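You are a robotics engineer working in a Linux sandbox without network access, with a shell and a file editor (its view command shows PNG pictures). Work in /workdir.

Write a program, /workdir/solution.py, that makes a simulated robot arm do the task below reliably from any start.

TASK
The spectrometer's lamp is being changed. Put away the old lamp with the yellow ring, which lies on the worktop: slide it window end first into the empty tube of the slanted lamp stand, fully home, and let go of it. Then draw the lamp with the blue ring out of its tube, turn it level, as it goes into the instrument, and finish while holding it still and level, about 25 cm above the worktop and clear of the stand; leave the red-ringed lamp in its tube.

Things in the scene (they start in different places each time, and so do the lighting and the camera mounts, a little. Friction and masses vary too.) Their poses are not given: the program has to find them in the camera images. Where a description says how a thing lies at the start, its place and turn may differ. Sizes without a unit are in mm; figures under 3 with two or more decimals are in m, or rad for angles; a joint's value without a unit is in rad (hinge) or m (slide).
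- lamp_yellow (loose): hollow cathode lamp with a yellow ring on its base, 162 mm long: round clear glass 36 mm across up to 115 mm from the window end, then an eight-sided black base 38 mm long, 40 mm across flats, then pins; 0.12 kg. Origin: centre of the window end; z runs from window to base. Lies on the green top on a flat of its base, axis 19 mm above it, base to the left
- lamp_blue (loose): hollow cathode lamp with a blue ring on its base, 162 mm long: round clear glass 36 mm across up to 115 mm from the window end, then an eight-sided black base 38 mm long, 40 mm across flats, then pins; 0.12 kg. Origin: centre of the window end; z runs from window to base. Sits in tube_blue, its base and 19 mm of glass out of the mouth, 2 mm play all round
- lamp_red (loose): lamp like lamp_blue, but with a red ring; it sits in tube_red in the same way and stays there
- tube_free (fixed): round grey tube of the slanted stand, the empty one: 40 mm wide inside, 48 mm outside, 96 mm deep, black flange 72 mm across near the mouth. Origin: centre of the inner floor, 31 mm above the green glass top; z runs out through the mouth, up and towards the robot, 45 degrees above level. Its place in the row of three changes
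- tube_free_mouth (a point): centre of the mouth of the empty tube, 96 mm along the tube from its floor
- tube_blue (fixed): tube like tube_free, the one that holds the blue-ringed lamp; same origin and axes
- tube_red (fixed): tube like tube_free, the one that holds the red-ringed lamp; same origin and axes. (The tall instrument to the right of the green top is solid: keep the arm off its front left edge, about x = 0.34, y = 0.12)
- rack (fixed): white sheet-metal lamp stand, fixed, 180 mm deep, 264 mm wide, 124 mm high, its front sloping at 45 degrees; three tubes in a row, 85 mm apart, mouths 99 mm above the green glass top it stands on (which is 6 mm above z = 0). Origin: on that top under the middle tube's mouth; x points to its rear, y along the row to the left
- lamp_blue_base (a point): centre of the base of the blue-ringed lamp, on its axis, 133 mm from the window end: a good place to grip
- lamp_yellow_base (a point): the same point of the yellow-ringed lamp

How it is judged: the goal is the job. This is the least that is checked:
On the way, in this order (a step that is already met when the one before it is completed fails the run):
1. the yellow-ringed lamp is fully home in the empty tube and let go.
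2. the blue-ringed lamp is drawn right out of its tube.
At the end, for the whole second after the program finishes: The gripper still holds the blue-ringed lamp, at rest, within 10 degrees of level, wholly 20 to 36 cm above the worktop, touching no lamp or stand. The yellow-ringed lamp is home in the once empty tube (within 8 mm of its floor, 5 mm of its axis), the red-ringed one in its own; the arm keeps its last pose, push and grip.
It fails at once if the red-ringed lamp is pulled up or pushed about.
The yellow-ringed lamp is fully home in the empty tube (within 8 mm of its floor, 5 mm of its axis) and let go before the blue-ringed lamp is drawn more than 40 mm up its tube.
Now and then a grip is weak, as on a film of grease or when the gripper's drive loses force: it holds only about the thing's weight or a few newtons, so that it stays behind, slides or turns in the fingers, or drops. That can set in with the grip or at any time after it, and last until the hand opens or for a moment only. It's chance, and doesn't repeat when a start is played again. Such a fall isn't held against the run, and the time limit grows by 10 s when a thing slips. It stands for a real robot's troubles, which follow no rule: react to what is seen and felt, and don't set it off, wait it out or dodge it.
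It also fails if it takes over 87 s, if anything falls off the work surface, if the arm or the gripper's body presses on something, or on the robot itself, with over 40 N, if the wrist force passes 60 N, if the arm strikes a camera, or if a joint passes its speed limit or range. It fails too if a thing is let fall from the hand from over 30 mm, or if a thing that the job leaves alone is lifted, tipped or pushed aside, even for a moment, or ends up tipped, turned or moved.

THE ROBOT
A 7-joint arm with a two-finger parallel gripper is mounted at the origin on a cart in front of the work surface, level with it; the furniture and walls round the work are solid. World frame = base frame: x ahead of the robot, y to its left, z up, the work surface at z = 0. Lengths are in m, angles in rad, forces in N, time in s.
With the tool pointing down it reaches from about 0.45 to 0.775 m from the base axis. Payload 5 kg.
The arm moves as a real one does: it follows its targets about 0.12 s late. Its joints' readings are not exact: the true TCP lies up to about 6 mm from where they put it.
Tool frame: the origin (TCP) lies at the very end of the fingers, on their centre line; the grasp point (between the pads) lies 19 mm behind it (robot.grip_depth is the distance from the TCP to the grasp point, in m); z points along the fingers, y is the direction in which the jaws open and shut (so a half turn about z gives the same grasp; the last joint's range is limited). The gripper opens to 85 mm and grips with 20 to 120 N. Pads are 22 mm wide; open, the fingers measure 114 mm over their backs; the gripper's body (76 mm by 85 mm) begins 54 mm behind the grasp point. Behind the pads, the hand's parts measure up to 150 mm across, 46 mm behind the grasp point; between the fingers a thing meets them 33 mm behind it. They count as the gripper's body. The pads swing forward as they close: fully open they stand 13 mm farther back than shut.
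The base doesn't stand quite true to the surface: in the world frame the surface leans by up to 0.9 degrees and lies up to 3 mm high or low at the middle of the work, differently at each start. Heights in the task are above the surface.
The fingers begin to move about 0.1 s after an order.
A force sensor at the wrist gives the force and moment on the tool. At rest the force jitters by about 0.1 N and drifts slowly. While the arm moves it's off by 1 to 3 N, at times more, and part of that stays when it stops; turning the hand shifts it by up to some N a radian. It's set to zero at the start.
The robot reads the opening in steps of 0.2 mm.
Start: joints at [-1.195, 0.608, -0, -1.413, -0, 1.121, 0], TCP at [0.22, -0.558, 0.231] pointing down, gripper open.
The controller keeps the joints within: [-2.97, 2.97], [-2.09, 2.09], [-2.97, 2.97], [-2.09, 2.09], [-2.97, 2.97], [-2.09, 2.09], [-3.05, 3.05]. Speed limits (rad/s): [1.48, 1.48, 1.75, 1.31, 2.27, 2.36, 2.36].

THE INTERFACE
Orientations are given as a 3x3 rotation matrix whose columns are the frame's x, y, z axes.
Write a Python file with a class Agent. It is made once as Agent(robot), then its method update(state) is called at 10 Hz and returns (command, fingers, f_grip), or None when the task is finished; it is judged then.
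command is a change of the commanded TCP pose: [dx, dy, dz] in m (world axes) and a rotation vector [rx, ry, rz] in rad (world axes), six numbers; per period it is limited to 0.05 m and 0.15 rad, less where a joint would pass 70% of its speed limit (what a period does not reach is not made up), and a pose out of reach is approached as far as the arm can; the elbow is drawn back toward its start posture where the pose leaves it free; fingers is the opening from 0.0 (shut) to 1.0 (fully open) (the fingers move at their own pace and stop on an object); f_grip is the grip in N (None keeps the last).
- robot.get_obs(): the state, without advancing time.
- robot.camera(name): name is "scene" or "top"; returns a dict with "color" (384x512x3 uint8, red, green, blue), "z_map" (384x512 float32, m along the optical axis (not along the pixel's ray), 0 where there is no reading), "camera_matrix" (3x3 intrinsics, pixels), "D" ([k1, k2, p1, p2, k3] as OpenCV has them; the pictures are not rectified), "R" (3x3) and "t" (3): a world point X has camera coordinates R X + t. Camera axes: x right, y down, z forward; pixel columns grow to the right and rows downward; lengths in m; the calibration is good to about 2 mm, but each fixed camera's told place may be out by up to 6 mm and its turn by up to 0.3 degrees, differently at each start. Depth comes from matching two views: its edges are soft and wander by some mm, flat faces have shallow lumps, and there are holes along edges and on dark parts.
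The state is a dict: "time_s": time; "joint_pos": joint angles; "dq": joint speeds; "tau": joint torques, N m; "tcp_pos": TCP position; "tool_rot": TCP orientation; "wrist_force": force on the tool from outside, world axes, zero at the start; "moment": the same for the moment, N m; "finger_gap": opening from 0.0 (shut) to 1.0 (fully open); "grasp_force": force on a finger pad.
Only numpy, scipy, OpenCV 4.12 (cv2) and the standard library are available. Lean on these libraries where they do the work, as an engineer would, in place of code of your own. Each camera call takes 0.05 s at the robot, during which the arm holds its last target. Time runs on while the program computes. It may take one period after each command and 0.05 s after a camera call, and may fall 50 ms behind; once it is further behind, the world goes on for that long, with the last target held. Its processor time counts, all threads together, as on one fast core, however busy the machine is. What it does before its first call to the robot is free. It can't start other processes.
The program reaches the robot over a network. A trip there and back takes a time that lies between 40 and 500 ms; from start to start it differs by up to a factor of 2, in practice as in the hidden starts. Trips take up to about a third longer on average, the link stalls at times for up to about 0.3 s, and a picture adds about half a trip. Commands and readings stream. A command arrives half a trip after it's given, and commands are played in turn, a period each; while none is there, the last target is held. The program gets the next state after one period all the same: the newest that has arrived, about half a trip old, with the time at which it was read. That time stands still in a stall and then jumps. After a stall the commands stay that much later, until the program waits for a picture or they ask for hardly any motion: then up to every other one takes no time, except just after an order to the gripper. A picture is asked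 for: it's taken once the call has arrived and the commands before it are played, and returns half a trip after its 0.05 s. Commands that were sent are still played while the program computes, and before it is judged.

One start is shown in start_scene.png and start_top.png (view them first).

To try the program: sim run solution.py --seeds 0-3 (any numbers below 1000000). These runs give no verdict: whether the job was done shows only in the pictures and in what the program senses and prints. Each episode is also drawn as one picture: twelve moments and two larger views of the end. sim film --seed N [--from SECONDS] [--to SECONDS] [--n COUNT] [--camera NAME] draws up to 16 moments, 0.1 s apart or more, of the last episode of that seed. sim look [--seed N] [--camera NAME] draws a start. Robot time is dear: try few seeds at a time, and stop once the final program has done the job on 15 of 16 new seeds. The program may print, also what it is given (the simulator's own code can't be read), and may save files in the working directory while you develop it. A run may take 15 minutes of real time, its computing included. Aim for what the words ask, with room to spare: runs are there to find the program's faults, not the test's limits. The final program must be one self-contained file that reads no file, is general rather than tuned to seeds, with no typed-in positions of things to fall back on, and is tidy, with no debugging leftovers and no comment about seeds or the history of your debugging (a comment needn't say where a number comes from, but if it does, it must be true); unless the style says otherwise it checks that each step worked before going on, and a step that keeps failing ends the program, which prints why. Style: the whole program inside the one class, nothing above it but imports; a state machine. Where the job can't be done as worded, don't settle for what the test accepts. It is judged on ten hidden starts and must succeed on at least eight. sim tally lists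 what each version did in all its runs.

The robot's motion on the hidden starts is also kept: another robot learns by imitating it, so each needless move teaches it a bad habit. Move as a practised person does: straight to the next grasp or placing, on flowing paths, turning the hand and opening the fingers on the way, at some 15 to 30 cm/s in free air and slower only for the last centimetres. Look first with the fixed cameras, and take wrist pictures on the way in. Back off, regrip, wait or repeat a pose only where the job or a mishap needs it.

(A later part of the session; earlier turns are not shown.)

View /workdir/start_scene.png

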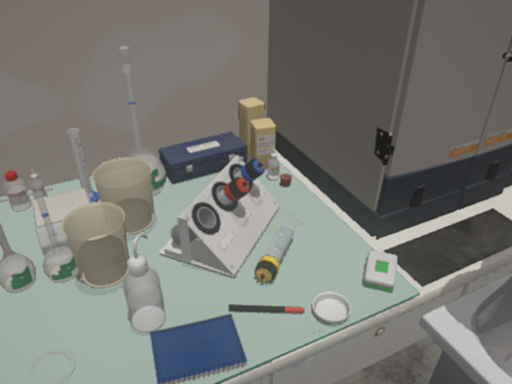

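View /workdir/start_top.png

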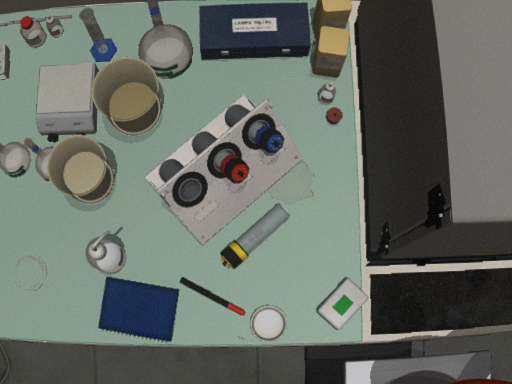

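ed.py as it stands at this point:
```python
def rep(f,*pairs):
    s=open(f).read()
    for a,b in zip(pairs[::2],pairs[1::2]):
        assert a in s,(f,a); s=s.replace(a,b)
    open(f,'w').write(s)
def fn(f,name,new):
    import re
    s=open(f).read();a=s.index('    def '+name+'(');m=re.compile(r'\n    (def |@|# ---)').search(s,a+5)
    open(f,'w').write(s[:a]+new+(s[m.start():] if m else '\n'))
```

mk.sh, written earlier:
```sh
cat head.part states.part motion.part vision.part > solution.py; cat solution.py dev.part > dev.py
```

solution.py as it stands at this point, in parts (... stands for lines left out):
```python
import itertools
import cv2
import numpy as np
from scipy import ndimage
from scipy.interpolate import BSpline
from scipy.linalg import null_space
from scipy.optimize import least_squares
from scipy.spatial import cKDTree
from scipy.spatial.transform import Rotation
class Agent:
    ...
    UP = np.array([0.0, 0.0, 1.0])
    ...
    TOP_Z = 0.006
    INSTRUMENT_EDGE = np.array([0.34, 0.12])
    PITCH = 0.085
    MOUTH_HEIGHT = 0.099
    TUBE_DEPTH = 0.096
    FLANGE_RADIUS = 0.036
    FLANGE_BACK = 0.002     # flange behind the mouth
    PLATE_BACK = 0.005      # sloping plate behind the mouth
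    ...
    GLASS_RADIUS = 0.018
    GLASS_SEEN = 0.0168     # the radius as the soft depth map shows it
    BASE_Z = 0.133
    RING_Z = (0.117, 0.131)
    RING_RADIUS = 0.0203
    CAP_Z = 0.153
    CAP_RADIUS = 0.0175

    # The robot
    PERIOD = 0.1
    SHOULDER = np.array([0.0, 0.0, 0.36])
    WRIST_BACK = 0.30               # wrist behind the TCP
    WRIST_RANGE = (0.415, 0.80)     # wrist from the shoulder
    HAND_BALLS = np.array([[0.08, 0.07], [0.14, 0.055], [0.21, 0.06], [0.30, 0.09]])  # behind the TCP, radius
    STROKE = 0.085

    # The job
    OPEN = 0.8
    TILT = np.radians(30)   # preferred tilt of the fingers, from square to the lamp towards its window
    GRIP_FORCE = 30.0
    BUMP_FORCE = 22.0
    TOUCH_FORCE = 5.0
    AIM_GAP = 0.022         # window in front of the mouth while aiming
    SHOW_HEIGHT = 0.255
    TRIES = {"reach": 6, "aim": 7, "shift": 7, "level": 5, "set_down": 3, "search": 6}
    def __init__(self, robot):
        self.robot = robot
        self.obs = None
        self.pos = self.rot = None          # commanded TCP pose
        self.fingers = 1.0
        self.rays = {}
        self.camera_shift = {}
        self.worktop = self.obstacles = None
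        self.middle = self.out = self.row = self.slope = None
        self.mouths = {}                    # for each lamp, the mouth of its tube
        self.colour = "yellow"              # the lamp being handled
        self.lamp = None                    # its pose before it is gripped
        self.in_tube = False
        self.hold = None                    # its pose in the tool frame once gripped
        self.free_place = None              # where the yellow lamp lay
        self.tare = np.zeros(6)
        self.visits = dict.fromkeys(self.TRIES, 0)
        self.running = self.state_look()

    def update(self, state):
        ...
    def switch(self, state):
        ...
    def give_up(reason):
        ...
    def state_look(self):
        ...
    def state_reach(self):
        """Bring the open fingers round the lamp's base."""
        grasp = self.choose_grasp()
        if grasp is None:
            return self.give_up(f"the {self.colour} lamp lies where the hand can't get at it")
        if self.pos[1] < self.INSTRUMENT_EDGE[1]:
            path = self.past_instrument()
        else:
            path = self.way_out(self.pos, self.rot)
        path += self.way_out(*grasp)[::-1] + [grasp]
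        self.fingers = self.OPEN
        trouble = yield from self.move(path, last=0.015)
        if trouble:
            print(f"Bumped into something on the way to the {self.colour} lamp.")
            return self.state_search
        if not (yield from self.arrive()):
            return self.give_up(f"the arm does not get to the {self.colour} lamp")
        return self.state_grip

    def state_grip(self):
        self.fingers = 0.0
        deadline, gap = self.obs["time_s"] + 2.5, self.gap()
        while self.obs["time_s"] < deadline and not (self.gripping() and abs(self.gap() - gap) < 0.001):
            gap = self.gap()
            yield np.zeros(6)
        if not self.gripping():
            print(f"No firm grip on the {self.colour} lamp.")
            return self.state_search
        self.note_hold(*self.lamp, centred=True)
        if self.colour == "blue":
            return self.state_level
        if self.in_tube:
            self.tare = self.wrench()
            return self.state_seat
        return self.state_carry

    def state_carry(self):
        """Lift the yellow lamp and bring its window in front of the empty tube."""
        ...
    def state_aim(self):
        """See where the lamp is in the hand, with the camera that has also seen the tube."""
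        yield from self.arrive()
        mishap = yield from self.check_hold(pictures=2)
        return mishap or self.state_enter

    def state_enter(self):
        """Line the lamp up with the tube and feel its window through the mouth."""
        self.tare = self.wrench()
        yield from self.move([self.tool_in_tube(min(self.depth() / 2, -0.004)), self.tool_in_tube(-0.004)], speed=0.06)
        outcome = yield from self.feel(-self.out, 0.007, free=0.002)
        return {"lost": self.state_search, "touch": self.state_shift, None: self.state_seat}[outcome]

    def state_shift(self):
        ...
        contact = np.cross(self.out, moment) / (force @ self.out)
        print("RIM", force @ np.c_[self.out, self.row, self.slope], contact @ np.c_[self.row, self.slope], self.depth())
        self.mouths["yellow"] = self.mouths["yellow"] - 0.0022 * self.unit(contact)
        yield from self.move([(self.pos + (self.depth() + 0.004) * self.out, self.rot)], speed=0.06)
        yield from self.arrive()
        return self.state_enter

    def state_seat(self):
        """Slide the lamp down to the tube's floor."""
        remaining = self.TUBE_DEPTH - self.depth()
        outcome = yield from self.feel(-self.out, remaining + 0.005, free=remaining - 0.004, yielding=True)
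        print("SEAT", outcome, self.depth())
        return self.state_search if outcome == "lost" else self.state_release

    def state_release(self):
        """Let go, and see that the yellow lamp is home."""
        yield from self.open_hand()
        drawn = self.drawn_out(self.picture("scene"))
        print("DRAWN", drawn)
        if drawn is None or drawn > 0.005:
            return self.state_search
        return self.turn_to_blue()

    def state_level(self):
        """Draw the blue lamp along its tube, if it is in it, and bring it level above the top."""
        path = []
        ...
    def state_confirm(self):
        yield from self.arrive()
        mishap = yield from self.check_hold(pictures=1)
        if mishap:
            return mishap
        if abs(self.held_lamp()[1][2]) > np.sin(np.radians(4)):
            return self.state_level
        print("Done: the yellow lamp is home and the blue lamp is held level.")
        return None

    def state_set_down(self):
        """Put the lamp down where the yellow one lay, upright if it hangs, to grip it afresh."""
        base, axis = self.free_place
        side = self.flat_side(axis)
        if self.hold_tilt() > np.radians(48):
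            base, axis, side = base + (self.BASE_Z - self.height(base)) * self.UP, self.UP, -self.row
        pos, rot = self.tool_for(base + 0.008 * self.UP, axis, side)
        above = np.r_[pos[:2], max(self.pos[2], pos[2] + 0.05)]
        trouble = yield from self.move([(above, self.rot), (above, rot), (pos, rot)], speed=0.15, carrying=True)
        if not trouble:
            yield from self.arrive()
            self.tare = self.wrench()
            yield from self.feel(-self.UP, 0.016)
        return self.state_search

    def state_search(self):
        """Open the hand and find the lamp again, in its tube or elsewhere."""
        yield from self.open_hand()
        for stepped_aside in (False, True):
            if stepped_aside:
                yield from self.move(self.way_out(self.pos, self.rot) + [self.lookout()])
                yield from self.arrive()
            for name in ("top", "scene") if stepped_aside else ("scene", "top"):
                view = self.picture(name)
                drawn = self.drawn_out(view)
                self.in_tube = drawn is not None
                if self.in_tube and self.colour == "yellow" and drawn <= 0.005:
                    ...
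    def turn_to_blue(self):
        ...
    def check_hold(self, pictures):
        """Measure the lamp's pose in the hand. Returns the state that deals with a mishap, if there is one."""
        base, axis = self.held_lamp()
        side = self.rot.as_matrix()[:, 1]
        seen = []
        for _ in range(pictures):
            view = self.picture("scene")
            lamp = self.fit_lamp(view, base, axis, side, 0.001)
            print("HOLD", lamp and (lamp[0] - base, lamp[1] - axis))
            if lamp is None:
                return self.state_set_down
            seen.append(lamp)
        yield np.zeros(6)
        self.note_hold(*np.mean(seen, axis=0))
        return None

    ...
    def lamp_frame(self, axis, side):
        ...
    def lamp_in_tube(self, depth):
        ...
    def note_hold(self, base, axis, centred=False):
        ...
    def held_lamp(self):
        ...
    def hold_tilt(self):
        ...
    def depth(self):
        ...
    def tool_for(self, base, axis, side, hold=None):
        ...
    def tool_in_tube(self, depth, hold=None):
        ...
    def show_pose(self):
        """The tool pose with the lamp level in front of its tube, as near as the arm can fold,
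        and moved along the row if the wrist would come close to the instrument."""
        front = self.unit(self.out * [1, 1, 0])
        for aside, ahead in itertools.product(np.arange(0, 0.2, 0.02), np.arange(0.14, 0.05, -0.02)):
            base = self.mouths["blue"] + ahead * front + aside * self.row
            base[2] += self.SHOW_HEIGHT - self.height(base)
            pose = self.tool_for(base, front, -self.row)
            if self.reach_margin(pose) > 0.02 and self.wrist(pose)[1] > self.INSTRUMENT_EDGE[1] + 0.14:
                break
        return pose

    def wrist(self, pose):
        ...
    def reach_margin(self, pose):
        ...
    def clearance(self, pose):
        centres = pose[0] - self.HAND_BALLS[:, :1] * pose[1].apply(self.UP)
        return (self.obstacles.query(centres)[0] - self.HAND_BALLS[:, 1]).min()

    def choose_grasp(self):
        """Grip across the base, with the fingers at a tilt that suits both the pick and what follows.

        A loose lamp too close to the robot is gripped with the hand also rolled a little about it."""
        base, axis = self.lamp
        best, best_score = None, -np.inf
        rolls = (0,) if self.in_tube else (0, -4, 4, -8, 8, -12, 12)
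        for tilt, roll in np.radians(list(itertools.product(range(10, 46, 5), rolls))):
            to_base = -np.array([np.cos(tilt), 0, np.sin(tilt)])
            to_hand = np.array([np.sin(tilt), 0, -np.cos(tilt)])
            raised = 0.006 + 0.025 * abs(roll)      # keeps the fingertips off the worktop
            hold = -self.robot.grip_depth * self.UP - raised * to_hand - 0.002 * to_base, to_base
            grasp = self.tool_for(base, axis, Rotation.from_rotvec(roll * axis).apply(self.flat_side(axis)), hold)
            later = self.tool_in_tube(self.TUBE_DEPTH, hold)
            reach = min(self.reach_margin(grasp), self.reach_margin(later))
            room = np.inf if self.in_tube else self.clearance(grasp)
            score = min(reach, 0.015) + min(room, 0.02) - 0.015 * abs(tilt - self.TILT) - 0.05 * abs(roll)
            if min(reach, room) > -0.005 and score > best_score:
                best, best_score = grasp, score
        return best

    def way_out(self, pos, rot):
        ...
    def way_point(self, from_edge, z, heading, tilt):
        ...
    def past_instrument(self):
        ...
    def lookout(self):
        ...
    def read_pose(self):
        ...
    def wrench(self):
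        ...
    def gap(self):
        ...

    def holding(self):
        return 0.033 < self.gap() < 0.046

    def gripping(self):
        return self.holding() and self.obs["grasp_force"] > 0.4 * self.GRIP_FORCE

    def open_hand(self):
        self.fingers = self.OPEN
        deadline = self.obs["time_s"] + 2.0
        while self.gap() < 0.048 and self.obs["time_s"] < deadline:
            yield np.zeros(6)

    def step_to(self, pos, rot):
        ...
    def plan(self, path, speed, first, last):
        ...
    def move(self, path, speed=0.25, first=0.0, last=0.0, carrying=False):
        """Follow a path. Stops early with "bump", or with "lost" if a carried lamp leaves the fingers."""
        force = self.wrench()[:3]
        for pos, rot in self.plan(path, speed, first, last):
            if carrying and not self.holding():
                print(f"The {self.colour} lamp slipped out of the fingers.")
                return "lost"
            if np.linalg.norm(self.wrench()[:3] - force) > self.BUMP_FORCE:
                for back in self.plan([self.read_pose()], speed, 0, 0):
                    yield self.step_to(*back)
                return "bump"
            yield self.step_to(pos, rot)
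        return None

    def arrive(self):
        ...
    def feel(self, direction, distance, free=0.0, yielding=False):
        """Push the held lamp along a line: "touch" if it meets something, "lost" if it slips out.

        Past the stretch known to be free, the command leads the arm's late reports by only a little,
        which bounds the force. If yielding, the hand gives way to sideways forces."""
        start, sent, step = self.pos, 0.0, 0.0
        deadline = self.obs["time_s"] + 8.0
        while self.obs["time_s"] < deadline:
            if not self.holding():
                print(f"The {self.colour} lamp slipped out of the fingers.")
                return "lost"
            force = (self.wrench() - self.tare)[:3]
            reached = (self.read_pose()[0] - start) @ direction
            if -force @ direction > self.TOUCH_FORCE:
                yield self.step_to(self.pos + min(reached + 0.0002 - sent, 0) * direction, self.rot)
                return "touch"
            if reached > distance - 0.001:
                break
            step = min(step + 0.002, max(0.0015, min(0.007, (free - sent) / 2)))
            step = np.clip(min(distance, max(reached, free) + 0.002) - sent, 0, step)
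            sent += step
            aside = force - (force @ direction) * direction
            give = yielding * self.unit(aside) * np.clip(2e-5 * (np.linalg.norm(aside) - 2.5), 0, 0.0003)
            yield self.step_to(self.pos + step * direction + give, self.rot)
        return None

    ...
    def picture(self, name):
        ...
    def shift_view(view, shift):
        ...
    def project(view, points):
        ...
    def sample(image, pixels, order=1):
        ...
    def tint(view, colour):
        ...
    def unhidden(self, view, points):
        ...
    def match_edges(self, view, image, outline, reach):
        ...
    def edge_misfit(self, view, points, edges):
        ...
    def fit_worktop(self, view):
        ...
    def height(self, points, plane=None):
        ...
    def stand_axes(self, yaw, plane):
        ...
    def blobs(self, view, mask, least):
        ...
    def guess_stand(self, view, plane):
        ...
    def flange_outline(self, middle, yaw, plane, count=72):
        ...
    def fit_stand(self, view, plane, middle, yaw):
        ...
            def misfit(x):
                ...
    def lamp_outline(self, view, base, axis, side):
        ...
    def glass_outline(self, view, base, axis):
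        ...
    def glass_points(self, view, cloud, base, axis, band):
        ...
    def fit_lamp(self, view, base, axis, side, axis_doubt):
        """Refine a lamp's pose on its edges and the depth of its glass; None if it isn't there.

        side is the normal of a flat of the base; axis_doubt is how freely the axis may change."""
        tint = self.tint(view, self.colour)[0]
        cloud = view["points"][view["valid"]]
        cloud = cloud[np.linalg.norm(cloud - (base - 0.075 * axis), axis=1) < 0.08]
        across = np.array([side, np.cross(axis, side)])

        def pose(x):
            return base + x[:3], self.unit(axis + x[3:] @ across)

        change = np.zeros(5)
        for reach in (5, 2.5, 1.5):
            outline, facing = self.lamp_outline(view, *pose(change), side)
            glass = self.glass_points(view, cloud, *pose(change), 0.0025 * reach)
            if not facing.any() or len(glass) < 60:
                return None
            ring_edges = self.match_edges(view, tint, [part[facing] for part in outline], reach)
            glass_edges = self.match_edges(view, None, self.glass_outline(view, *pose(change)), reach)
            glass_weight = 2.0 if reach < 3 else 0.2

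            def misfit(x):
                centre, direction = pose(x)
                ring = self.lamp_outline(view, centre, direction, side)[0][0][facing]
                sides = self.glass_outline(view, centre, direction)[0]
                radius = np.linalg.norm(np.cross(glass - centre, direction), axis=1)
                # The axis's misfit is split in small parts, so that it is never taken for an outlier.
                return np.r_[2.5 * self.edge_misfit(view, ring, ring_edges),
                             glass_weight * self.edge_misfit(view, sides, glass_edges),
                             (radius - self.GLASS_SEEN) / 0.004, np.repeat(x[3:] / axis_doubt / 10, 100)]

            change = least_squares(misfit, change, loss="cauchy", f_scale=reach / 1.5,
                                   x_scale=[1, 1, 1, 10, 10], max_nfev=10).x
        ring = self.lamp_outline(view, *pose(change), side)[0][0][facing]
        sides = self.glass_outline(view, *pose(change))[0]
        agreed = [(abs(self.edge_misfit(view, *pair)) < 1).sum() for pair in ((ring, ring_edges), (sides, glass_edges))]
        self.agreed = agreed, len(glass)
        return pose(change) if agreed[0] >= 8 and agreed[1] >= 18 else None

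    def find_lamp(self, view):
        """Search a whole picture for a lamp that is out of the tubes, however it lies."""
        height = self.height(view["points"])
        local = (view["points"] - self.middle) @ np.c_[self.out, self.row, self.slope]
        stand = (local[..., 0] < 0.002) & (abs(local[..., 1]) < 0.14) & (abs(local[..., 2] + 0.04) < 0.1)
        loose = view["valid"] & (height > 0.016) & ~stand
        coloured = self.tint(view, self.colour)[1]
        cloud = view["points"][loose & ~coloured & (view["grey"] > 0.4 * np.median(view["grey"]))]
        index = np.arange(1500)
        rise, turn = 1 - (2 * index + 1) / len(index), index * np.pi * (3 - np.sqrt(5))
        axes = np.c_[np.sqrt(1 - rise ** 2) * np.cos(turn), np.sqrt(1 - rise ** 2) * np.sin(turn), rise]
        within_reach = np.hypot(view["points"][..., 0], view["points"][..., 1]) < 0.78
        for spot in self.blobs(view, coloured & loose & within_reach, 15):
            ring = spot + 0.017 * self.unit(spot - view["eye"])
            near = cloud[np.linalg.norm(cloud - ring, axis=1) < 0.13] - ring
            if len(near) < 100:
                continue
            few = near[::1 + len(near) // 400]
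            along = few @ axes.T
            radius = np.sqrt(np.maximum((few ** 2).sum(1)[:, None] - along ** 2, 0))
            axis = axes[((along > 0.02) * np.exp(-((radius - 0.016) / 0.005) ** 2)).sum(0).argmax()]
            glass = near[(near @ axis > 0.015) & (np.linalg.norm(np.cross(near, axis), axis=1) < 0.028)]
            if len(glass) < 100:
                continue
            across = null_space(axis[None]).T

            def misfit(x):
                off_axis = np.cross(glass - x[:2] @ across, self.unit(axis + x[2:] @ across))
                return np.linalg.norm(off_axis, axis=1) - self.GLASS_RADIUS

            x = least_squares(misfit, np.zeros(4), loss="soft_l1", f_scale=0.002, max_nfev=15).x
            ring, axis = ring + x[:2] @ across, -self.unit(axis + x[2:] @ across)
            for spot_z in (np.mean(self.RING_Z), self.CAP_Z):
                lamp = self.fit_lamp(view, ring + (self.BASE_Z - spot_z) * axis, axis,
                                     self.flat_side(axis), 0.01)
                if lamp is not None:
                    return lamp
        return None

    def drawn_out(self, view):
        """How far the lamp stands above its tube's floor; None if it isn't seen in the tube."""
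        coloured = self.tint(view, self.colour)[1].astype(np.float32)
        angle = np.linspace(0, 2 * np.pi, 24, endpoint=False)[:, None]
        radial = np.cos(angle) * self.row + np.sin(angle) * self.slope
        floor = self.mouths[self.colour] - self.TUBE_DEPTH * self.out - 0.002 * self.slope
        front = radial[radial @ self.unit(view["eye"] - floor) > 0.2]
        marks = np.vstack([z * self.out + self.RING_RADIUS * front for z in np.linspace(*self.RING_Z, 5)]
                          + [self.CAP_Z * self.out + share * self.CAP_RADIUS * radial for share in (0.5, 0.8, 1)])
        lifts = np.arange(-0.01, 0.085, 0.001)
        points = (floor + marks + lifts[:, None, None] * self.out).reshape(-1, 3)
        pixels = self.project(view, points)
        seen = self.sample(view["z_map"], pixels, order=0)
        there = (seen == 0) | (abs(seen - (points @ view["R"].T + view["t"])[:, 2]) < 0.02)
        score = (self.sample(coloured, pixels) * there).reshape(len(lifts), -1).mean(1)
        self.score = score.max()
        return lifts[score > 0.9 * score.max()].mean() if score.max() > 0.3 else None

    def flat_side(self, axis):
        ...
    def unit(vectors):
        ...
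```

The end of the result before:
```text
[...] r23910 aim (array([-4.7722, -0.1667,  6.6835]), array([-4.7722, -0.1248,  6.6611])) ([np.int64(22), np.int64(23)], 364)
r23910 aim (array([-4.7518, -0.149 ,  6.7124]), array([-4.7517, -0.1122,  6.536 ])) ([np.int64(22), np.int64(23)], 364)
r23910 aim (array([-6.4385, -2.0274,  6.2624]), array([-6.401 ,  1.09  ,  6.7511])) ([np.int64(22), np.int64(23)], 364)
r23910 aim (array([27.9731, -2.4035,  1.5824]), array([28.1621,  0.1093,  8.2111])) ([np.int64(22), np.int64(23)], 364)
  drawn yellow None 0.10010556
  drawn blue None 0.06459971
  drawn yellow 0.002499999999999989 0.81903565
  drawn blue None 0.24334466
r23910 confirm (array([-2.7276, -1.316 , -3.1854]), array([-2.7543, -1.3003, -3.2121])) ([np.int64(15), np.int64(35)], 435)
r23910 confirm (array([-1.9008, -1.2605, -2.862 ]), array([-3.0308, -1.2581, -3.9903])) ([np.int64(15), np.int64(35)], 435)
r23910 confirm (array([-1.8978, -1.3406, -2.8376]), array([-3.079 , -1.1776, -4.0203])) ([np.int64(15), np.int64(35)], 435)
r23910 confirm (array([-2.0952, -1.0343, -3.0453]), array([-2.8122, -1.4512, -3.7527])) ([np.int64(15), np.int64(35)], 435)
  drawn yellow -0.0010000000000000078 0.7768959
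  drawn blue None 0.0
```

```bash
cd /workdir; python3 - <<'E'
from ed import *
rep('vision.part','''        self.agreed = agreed, len(glass)
        return pose(change) if agreed[0] >= 8 and agreed[1] >= 18 else None
''','''        return (pose(change), sum(agreed)) if agreed[0] >= 8 and agreed[1] >= 14 else (None, 0)
''','''len(glass) < 60:
                return None
''','''len(glass) < 60:
                return None, 0
''','''the depth of its glass; None if it isn't there.

        side is the normal of a flat of the base; axis_doubt is how freely the axis may change."""''','''the depth of its glass.

        side is the normal of a flat of the base; axis_doubt is how freely the axis may swing towards
        and about it. Returns the pose (None if no lamp is there) and how many edge points agree."""''',
'''            for spot_z in (np.mean(self.RING_Z), self.CAP_Z):
                lamp = self.fit_lamp(view, ring + (self.BASE_Z - spot_z) * axis, axis,
                                     self.flat_side(axis), 0.01)
                if lamp is not None:
                    return lamp
        return None
''','''            for centre, z in ((ring, np.mean(self.RING_Z)), (ring + ((spot - ring) @ axis) * axis, self.CAP_Z)):
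                fits.append(self.fit_lamp(view, centre + (self.BASE_Z - z) * axis, axis, self.flat_side(axis), 0.03))
        return max(fits, key=lambda fit: fit[1])[0]
''','''        for spot in self.blobs(view, coloured & loose''','''        fits = [(None, 0)]
        for spot in self.blobs(view, coloured & loose''',
'        self.score = score.max()\n','','score.max() > 0.3','score.max() > 0.2')
fn('states.part','check_hold','''    def check_hold(self):
        """Measure the lamp's pose in the hand. Returns the state that deals with a mishap, if there is one."""
        base, axis = self.held_lamp()
        for name in ("scene", "scene", "top"):
            view = self.picture(name)
            lamp = self.fit_lamp(view, base, axis, self.rot.as_matrix()[:, 1], [0.001, 0.02])[0] or self.find_lamp(view)
            yield np.zeros(6)
            if self.lost():
                return self.state_search
            if lamp is not None and np.linalg.norm(lamp[0] - base) < 0.05:
                break
        else:
            print(f"The {self.colour} lamp is not seen where the hand should hold it.")
            return self.state_set_down
        self.note_hold(*lamp)
        if lamp[1] @ axis < np.cos(np.radians(6)) or np.linalg.norm(lamp[0] - base) > 0.02 or not self.gripping():
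            print(f"The {self.colour} lamp is slipping in the fingers.")
            return self.state_set_down
        return None
''')
rep('states.part','self.check_hold(pictures=2)','self.check_hold()','self.check_hold(pictures=1)','self.check_hold()',
'''        self.fingers = 0.0
''','''        self.fingers, self.tare = 0.0, self.wrench()
''','''            self.tare = self.wrench()
            return self.state_seat
''','''            return self.state_seat
''','abs(self.gap() - gap) < 0.001)','self.gap() < min(0.0415, gap + 0.001) and gap < 0.046)')
fn('states.part','state_grip','''    def state_grip(self):
        """Close on the base's flats."""
        self.fingers, self.tare = 0.0, self.wrench()
        deadline = self.obs["time_s"] + 2.5
        while self.obs["time_s"] < deadline and self.gap() > 0.03 and not (self.gripping() and self.gap() < 0.0405):
            yield np.zeros(6)
        if not self.gripping():
            print(f"No firm grip on the {self.colour} lamp.")
            return self.state_search
        self.note_hold(*self.lamp, centred=not self.in_tube)
        if self.colour == "blue":
            return self.state_level
        return self.state_seat if self.in_tube else self.state_carry
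''')
fn('states.part','state_seat','''    def state_seat(self):
        """Slide the lamp down until the tube's floor is felt."""
        remaining = self.TUBE_DEPTH - self.depth()
        outcome = yield from self.feel(-self.out, remaining + 0.006, free=remaining - 0.003, yielding=True)
        if outcome == "lost":
            return self.state_search
        if self.depth() < self.TUBE_DEPTH - 0.008:
            print("The yellow lamp jams in the tube.")
            trouble = yield from self.move([self.tool_in_tube(-self.AIM_GAP)], speed=0.08, carrying=True)
            return self.state_search if trouble else self.state_aim
        # The jaws are centred on the tube now, so this is how the arm and the cameras disagree along the row.
        self.arm_offset = ((self.pos - self.middle) @ self.row + self.PITCH / 2) % self.PITCH - self.PITCH / 2
        return self.state_release
''')
rep('states.part','        print("DRAWN", drawn)\n','')
rep('head.part','        self.tare = ','        self.arm_offset = 0.0\n        self.tare = ')
rep('motion.part','''        base, axis = self.lamp
        best, best_score = None, -np.inf
        rolls = (0,) if self.in_tube else (0, -4, 4, -8, 8, -12, 12)
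        for tilt, roll in np.radians(list(itertools.product(range(10, 46, 5), rolls))):
''','''        base, axis = self.lamp
        upright = axis[2] > 0.9
        if self.in_tube:
            base, tilts, rolls = base + self.arm_offset * self.row, range(20, 46, 5), [0]
        elif upright:
            tilts, rolls = range(35, 56, 5), range(-135, 136, 45)
        else:
            tilts, rolls = range(10, 46, 5), range(-12, 13, 4)
        best, best_score = None, -np.inf
        for tilt, roll in np.radians(list(itertools.product(tilts, rolls))):
''','0.006 + 0.025 * abs(roll)      #','0.006 + (0 if upright else 0.025 * abs(roll))      #',
'''- 0.05 * abs(roll)
            if min(reach, room) > -0.005 and score''','''
            score -= (0.003 if upright else 0.05) * abs(roll)
            heading = np.degrees(np.arctan2(*grasp[1].as_matrix()[1::-1, 0]))
            if min(reach, room) > -0.01 and self.HEADINGS[0] < heading < self.HEADINGS[1] and score''',
'self.TILT) \n','self.TILT)\n',
'''A loose lamp too close to the robot is gripped with the hand also rolled a little about it."""''','''The hand may also roll about the lamp: a little if it lies too close to the robot, by whole
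        flats if it stands upright."""''',
'''            if carrying and not self.holding():
                print(f"The {self.colour} lamp slipped out of the fingers.")
''','''            if carrying and self.lost():
''','''            if not self.holding():
                print(f"The {self.colour} lamp slipped out of the fingers.")
''','''            if self.lost():
''','''    def open_hand(''','''    def lost(self):
        if not self.holding():
            print(f"The {self.colour} lamp slipped out of the fingers.")
        return not self.holding()

    def open_hand(''',
'''        force = self.wrench()[:3]
        for pos''','''        harmless = np.array([self.wrench()[:3], self.tare[:3]])
        for pos''','np.linalg.norm(self.wrench()[:3] - force) > self.BUMP','np.linalg.norm(self.wrench()[:3] - harmless, axis=1).min() > self.BUMP',
'if -force @ direction > self.TOUCH_FORCE:','if -force @ direction > (self.TOUCH_FORCE if reached > free - 0.001 else self.BUMP_FORCE):',
'np.arange(0.14, 0.05, -0.02)','np.arange(0.14, -0.03, -0.02)')
rep('head.part','    HAND_BALLS','    HEADINGS = (-120, 175)          # of the hand, in degrees, within the last joint\'s range\n    HAND_BALLS')
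fn('states.part','state_set_down','''    def state_set_down(self):
        """Put the lamp down where the yellow one lay, upright if it hangs, to grip it afresh."""
        base, axis = self.free_place
        if self.hold_tilt() > np.radians(48):
            base = base + (self.BASE_Z - self.height(base)) * self.UP
            poses = [self.tool_for(base, self.UP, Rotation.from_euler("z", turn, True).apply(-self.row))
                     for turn in (0, -30, -60, -90)]
        else:
            outward = self.unit(base * [1, 1, 0])
            poses = [self.tool_for(base + step * outward, axis, self.flat_side(axis)) for step in (0, 0.015, 0.03)]
        pos, rot = max(poses, key=lambda pose: min(self.reach_margin(pose), self.clearance(pose), 0.015))
        above = np.r_[pos[:2], max(self.pos[2], pos[2] + 0.05)]
        path = [((self.pos + above) / 2 + 0.03 * self.out, self.rot), (above, rot), (pos + 0.008 * self.UP, rot)]
        trouble = yield from self.move(path, speed=0.15, last=0.01, carrying=True)
        if trouble == "bump":
            return self.give_up(f"the {self.colour} lamp ran into something while being set down")
        if not trouble:
            yield from self.arrive()
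            self.tare = self.wrench()
            yield from self.feel(-self.UP, 0.02)
        return self.state_search
''')
rep('dev.part',"    def update(s,st):","""    def note_hold(s,b,x,**k):
        if not k:
            M=np.c_[s.out,s.row,s.slope];h=s.held_lamp();print('  hold',((b-h[0])@M*1000).round(1),np.degrees((x-h[1])@M).round(1))
        super().note_hold(b,x,**k)
    def drawn_out(s,v):
        d=super().drawn_out(v);print('  drawn',d,'depth',s.hold and round(s.depth(),4),'off',round(s.arm_offset,4));return d
    def update(s,st):""")
open('cal.part','w').write('''
_B=Agent
class Agent(_B):
    def state_seat(s):
        yield from s.move([s.tool_in_tube(.014)],speed=.02)
        p=s.pos
        for d,n in((s.row,'wrow'),(s.slope,'wslope')):
            s.nm=n
            for k in np.r_[0:4:.5,4:-4:-.5,-4:0:.5,np.zeros(6)]: yield s.step_to(p+d*k/1000,s.rot)
        s.nm='seat';s.GRIP_FORCE=20
        r=yield from super().state_seat()
        s.nm='push'
        for k in range(14):
            if np.linalg.norm(s.wrench()[:3]-s.tare[:3])>35:break
            yield s.step_to(s.pos-.0002*s.out,s.rot)
        for k in range(5):yield np.zeros(6)
        return r
''')
E
sh mk.sh; cat dev.py cal.part > cal.py; sim run cal.py --seeds 2-5
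```

```text
seed 2: ran (35.87 s, 0.38 s of it while the program computed)
  peaks (forces smoothed over 0.04 s; joint_speed as a share of its limit): {'wrist_N': 52.38, 'joint_speed': 0.48}
  printed:
    r12431
     >1.2 reach [-1.2   0.61 -0.   -1.41 -0.    1.12 -0.  ] gap 0.0850 f 0 
     >7.8 grip [-1.47 -1.11  2.25 -1.92  0.57  0.52  1.25] gap 0.0680 f 0 
     >8.5 carry [-1.47 -1.11  2.25 -1.92  0.58  0.52  1.25] gap 0.0393 f 33 tilt 30.0
     >11.2 aim [-1.85 -0.69  2.24 -1.59  0.5   1.34 -0.27] gap 0.0393 f 33 tilt 30.0
      hold [3.5 0.6 0.9] [-0.  -0.   1.1]
     >12.3 enter [-1.86 -0.88  2.12 -1.46  0.67  1.46 -0.45] gap 0.0393 f 33 tilt 31.1
     >14.5 seat [-1.84 -1.    2.02 -1.42  0.8   1.49 -0.51] gap 0.0393 f 33 tilt 31.1
     >26.7 release [-1.96 -1.21  2.03 -1.19  0.95  1.53 -0.47] gap 0.0393 f 33 tilt 31.1
      drawn -8.673617379884035e-18 depth 0.0973 off -0.0006
     >27.3 reach [-1.96 -1.21  2.03 -1.19  0.95  1.53 -0.47] gap 0.0610 f 0 tilt 31.1
     >30.1 grip [-2.08 -1.22  2.02 -1.17  0.91  1.54 -0.59] gap 0.0680 f 0 tilt 31.1
     >31.0 level [-2.08 -1.22  2.02 -1.16  0.92  1.54 -0.59] gap 0.0393 f 26 tilt 30.0
     >33.2 confirm [-1.8  -0.86  1.88 -1.63  1.04  1.12 -0.8 ] gap 0.0393 f 26 tilt 30.0
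      hold [-0.2 -0.3 -1.6] [0.9 0.  0.9]
    Done: the yellow lamp is home and the blue lamp is held level.
     >34.3 None [-1.78 -0.8   1.94 -1.72  1.25  0.85 -0.95] gap 0.0393 f 26 tilt 31.2
seed 3: ran (36.33 s, 0.38 s of it while the program computed)
  peaks (forces smoothed over 0.04 s; joint_speed as a share of its limit): {'wrist_N': 49.81, 'joint_speed': 0.68}
  printed:
    r47276
     >1.1 reach [-1.19  0.61  0.   -1.41  0.    1.12  0.  ] gap 0.0850 f 0 
     >7.7 grip [-1.78 -1.07  2.24 -1.81  0.91  0.84  1.38] gap 0.0680 f 0 
     >8.3 carry [-1.77 -1.08  2.22 -1.81  0.93  0.85  1.37] gap 0.0393 f 31 tilt 10.0
     >11.8 aim [-2.09 -0.99  2.18 -1.26  0.5   1.78 -0.46] gap 0.0393 f 30 tilt 10.0
      hold [ 7.6 -1.8 -0.5] [-0.  -0.   0.8]
     >12.8 enter [-2.11 -1.11  2.1  -1.15  0.59  1.84 -0.57] gap 0.0393 f 30 tilt 10.8
     >14.9 seat [-2.11 -1.21  2.02 -1.07  0.71  1.87 -0.59] gap 0.0393 f 30 tilt 10.8
     >27.6 release [-2.26 -1.42  2.   -0.69  0.89  1.96 -0.44] gap 0.0393 f 32 tilt 10.8
      drawn -0.0010000000000000078 depth 0.0992 off 0.0018
     >28.1 reach [-2.26 -1.42  2.   -0.69  0.89  1.96 -0.44] gap 0.0524 f 0 tilt 10.8
     >30.8 grip [-1.93 -1.23  1.98 -1.2   0.97  1.57 -0.51] gap 0.0680 f 0 tilt 10.8
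     >31.5 level [-1.94 -1.23  1.99 -1.19  0.96  1.56 -0.5 ] gap 0.0396 f 24 tilt 30.0
     >33.6 confirm [-1.52 -0.78  1.78 -1.84  1.03  1.   -0.75] gap 0.0394 f 21 tilt 30.0
      hold [-0.1 -1.3 -1.4] [ 0.7 -0.   0.8]
    Done: the yellow lamp is home and the blue lamp is held level.
     >34.7 None [-1.46 -0.69  1.81 -1.97  1.2   0.74 -0.91] gap 0.0394 f 21 tilt 31.0
seed 4: ran (35.25 s, 0.41 s of it while the program computed)
  peaks (forces smoothed over 0.04 s; joint_speed as a share of its limit): {'wrist_N': 50.61, 'joint_speed': 0.47}
  printed:
    r52178
     >1.1 reach [-1.2   0.61  0.   -1.41 -0.    1.12  0.  ] gap 0.0850 f 0 
     >7.8 grip [-1.47 -1.26  2.14 -1.58  0.62  0.94  1.56] gap 0.0680 f 0 
     >8.5 carry [-1.46 -1.27  2.13 -1.58  0.63  0.94  1.55] gap 0.0394 f 34 tilt 30.0
     >11.4 aim [-1.84 -0.84  2.21 -1.37  0.61  1.49 -0.11] gap 0.0394 f 34 tilt 30.0
      hold [ 2.3  1.6 -3.1] [-0.  -0.   0.8]
     >12.6 enter [-1.89 -1.    2.12 -1.23  0.76  1.6  -0.27] gap 0.0394 f 34 tilt 30.8
     >14.5 seat [-1.89 -1.1   2.03 -1.17  0.87  1.63 -0.31] gap 0.0394 f 34 tilt 30.8
     >26.4 release [-2.02 -1.31  1.99 -0.89  1.04  1.68 -0.25] gap 0.0393 f 35 tilt 30.8
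      drawn 0.0004999999999999909 depth 0.0961 off -0.0016
     >26.9 reach [-2.02 -1.31  1.99 -0.89  1.04  1.68 -0.25] gap 0.0561 f 0 tilt 30.8
     >29.9 grip [-2.23 -1.3   1.99 -0.93  0.97  1.65 -0.5 ] gap 0.0680 f 0 tilt 30.8
     >30.6 level [-2.23 -1.31  1.98 -0.93  0.98  1.66 -0.5 ] gap 0.0394 f 27 tilt 30.0
     >32.9 confirm [-1.91 -0.94  1.87 -1.52  1.15  1.1  -0.77] gap 0.0394 f 27 tilt 30.0
      hold [ 2.1 -1.  -2.3] [0.8 0.  0.8]
    Done: the yellow lamp is home and the blue lamp is held level.
     >33.7 None [-1.9  -0.89  1.93 -1.59  1.28  0.91 -0.87] gap 0.0394 f 27 tilt 31.1
seed 5: ran (56.31 s, 1.16 s of it while the program computed)
  peaks (forces smoothed over 0.04 s; joint_speed as a share of its limit): {'wrist_N': 56.54, 'joint_speed': 0.64}
  printed:
    r33615
     >1.4 reach [-1.2   0.61  0.   -1.41 -0.    1.12  0.  ] gap 0.0850 f 0 
     >7.9 grip [-1.83 -0.97  2.41 -1.96  0.46  0.32  0.99] gap 0.0680 f 0 
     >8.6 carry [-1.84 -0.97  2.42 -1.96  0.46  0.31  0.99] gap 0.0393 f 34 tilt 30.0
     >11.2 aim [-1.89 -0.76  2.31 -1.43  0.52  1.4  -0.15] gap 0.0393 f 33 tilt 30.0
      hold [-1.1 -2.  -0.5] [-0.  -0.  -2.3]
     >12.3 enter [-1.89 -0.97  2.17 -1.27  0.71  1.54 -0.31] gap 0.0393 f 33 tilt 27.6
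     >14.1 seat [-1.9  -1.1   2.06 -1.16  0.84  1.65 -0.34] gap 0.0393 f 33 tilt 27.6
     >26.2 release [-2.03 -1.33  1.99 -0.86  1.04  1.72 -0.28] gap 0.0393 f 34 tilt 27.6
      drawn -8.673617379884035e-18 depth 0.0969 off 0.002
     >26.8 reach [-2.03 -1.33  1.98 -0.86  1.04  1.72 -0.28] gap 0.0646 f 0 tilt 27.6
     >29.6 grip [-1.92 -1.33  1.99 -0.84  1.06  1.69 -0.15] gap 0.0680 f 0 tilt 27.6
     >30.3 level [-1.92 -1.33  1.99 -0.84  1.07  1.69 -0.15] gap 0.0393 f 26 tilt 30.0
     >32.5 confirm [-1.28 -0.91  1.72 -1.75  1.06  1.09 -0.43] gap 0.0393 f 25 tilt 30.0
      hold [-5.7 29.5 20.9] [-2.4  4.  -2.2]
    The blue lamp is slipping in the fingers.
     >33.8 set_down [-1.11 -0.84  1.68 -1.96  1.18  0.77 -0.54] gap 0.0393 f 25 tilt 26.7
    RESYNC [-0.0057 -0.0061 -0.0038]
     >40.0 search [-1.61 -1.19  2.07 -2.03  1.31  0.59  0.22] gap 0.0393 f 26 tilt 26.7
      drawn None depth 0.0618 off 0.002
      drawn None depth 0.0618 off 0.002
     >40.6 reach [-1.61 -1.19  2.07 -2.03  1.31  0.59  0.22] gap 0.0513 f 0 tilt 26.7
     >44.2 grip [-1.67 -1.1   2.15 -2.04  1.22  0.52  0.23] gap 0.0680 f 0 tilt 26.7
     >44.8 level [-1.68 -1.1   2.16 -2.04  1.22  0.51  0.23] gap 0.0396 f 24 tilt 25.0
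    The blue lamp slipped out of the fingers.
     >45.7 search [-1.63 -1.05  2.08 -2.05  1.13  0.57  0.28] gap 0.0204 f 0 tilt 25.0
      drawn None depth -0.0284 off 0.002
     >46.5 reach [-1.53 -0.95  1.93 -2.05  0.98  0.66  0.32] gap 0.0578 f 0 tilt 25.0
     >49.9 grip [-1.61 -1.13  2.18 -2.03  0.99  0.41  0.47] gap 0.0680 f 0 tilt 25.0
     >50.6 level [-1.63 -1.11  2.2  -2.03  0.94  0.39  0.51] gap 0.0401 f 21 tilt 30.0
     >53.5 confirm [-1.22 -0.52  1.97 -1.99  0.49  0.5   0.13] gap 0.0401 f 21 tilt 30.0
      hold [-0.8 -3.6 -2.7] [ 0.6 -0.   0.6]
    Done: the yellow lamp is home and the blue lamp is held level.
     >54.8 None [-1.31 -0.47  2.13 -1.96  0.54  0.46 -0.08] gap 0.0401 f 21 tilt 30.8
seed 2 drawn, picture: /workdir/pics/film_16_2.png
seed 3 drawn, picture: /workdir/pics/film_16_3.png
seed 4 drawn, picture: /workdir/pics/film_16_4.png
seed 5 drawn, picture: /workdir/pics/film_16_5.png
4 run
```

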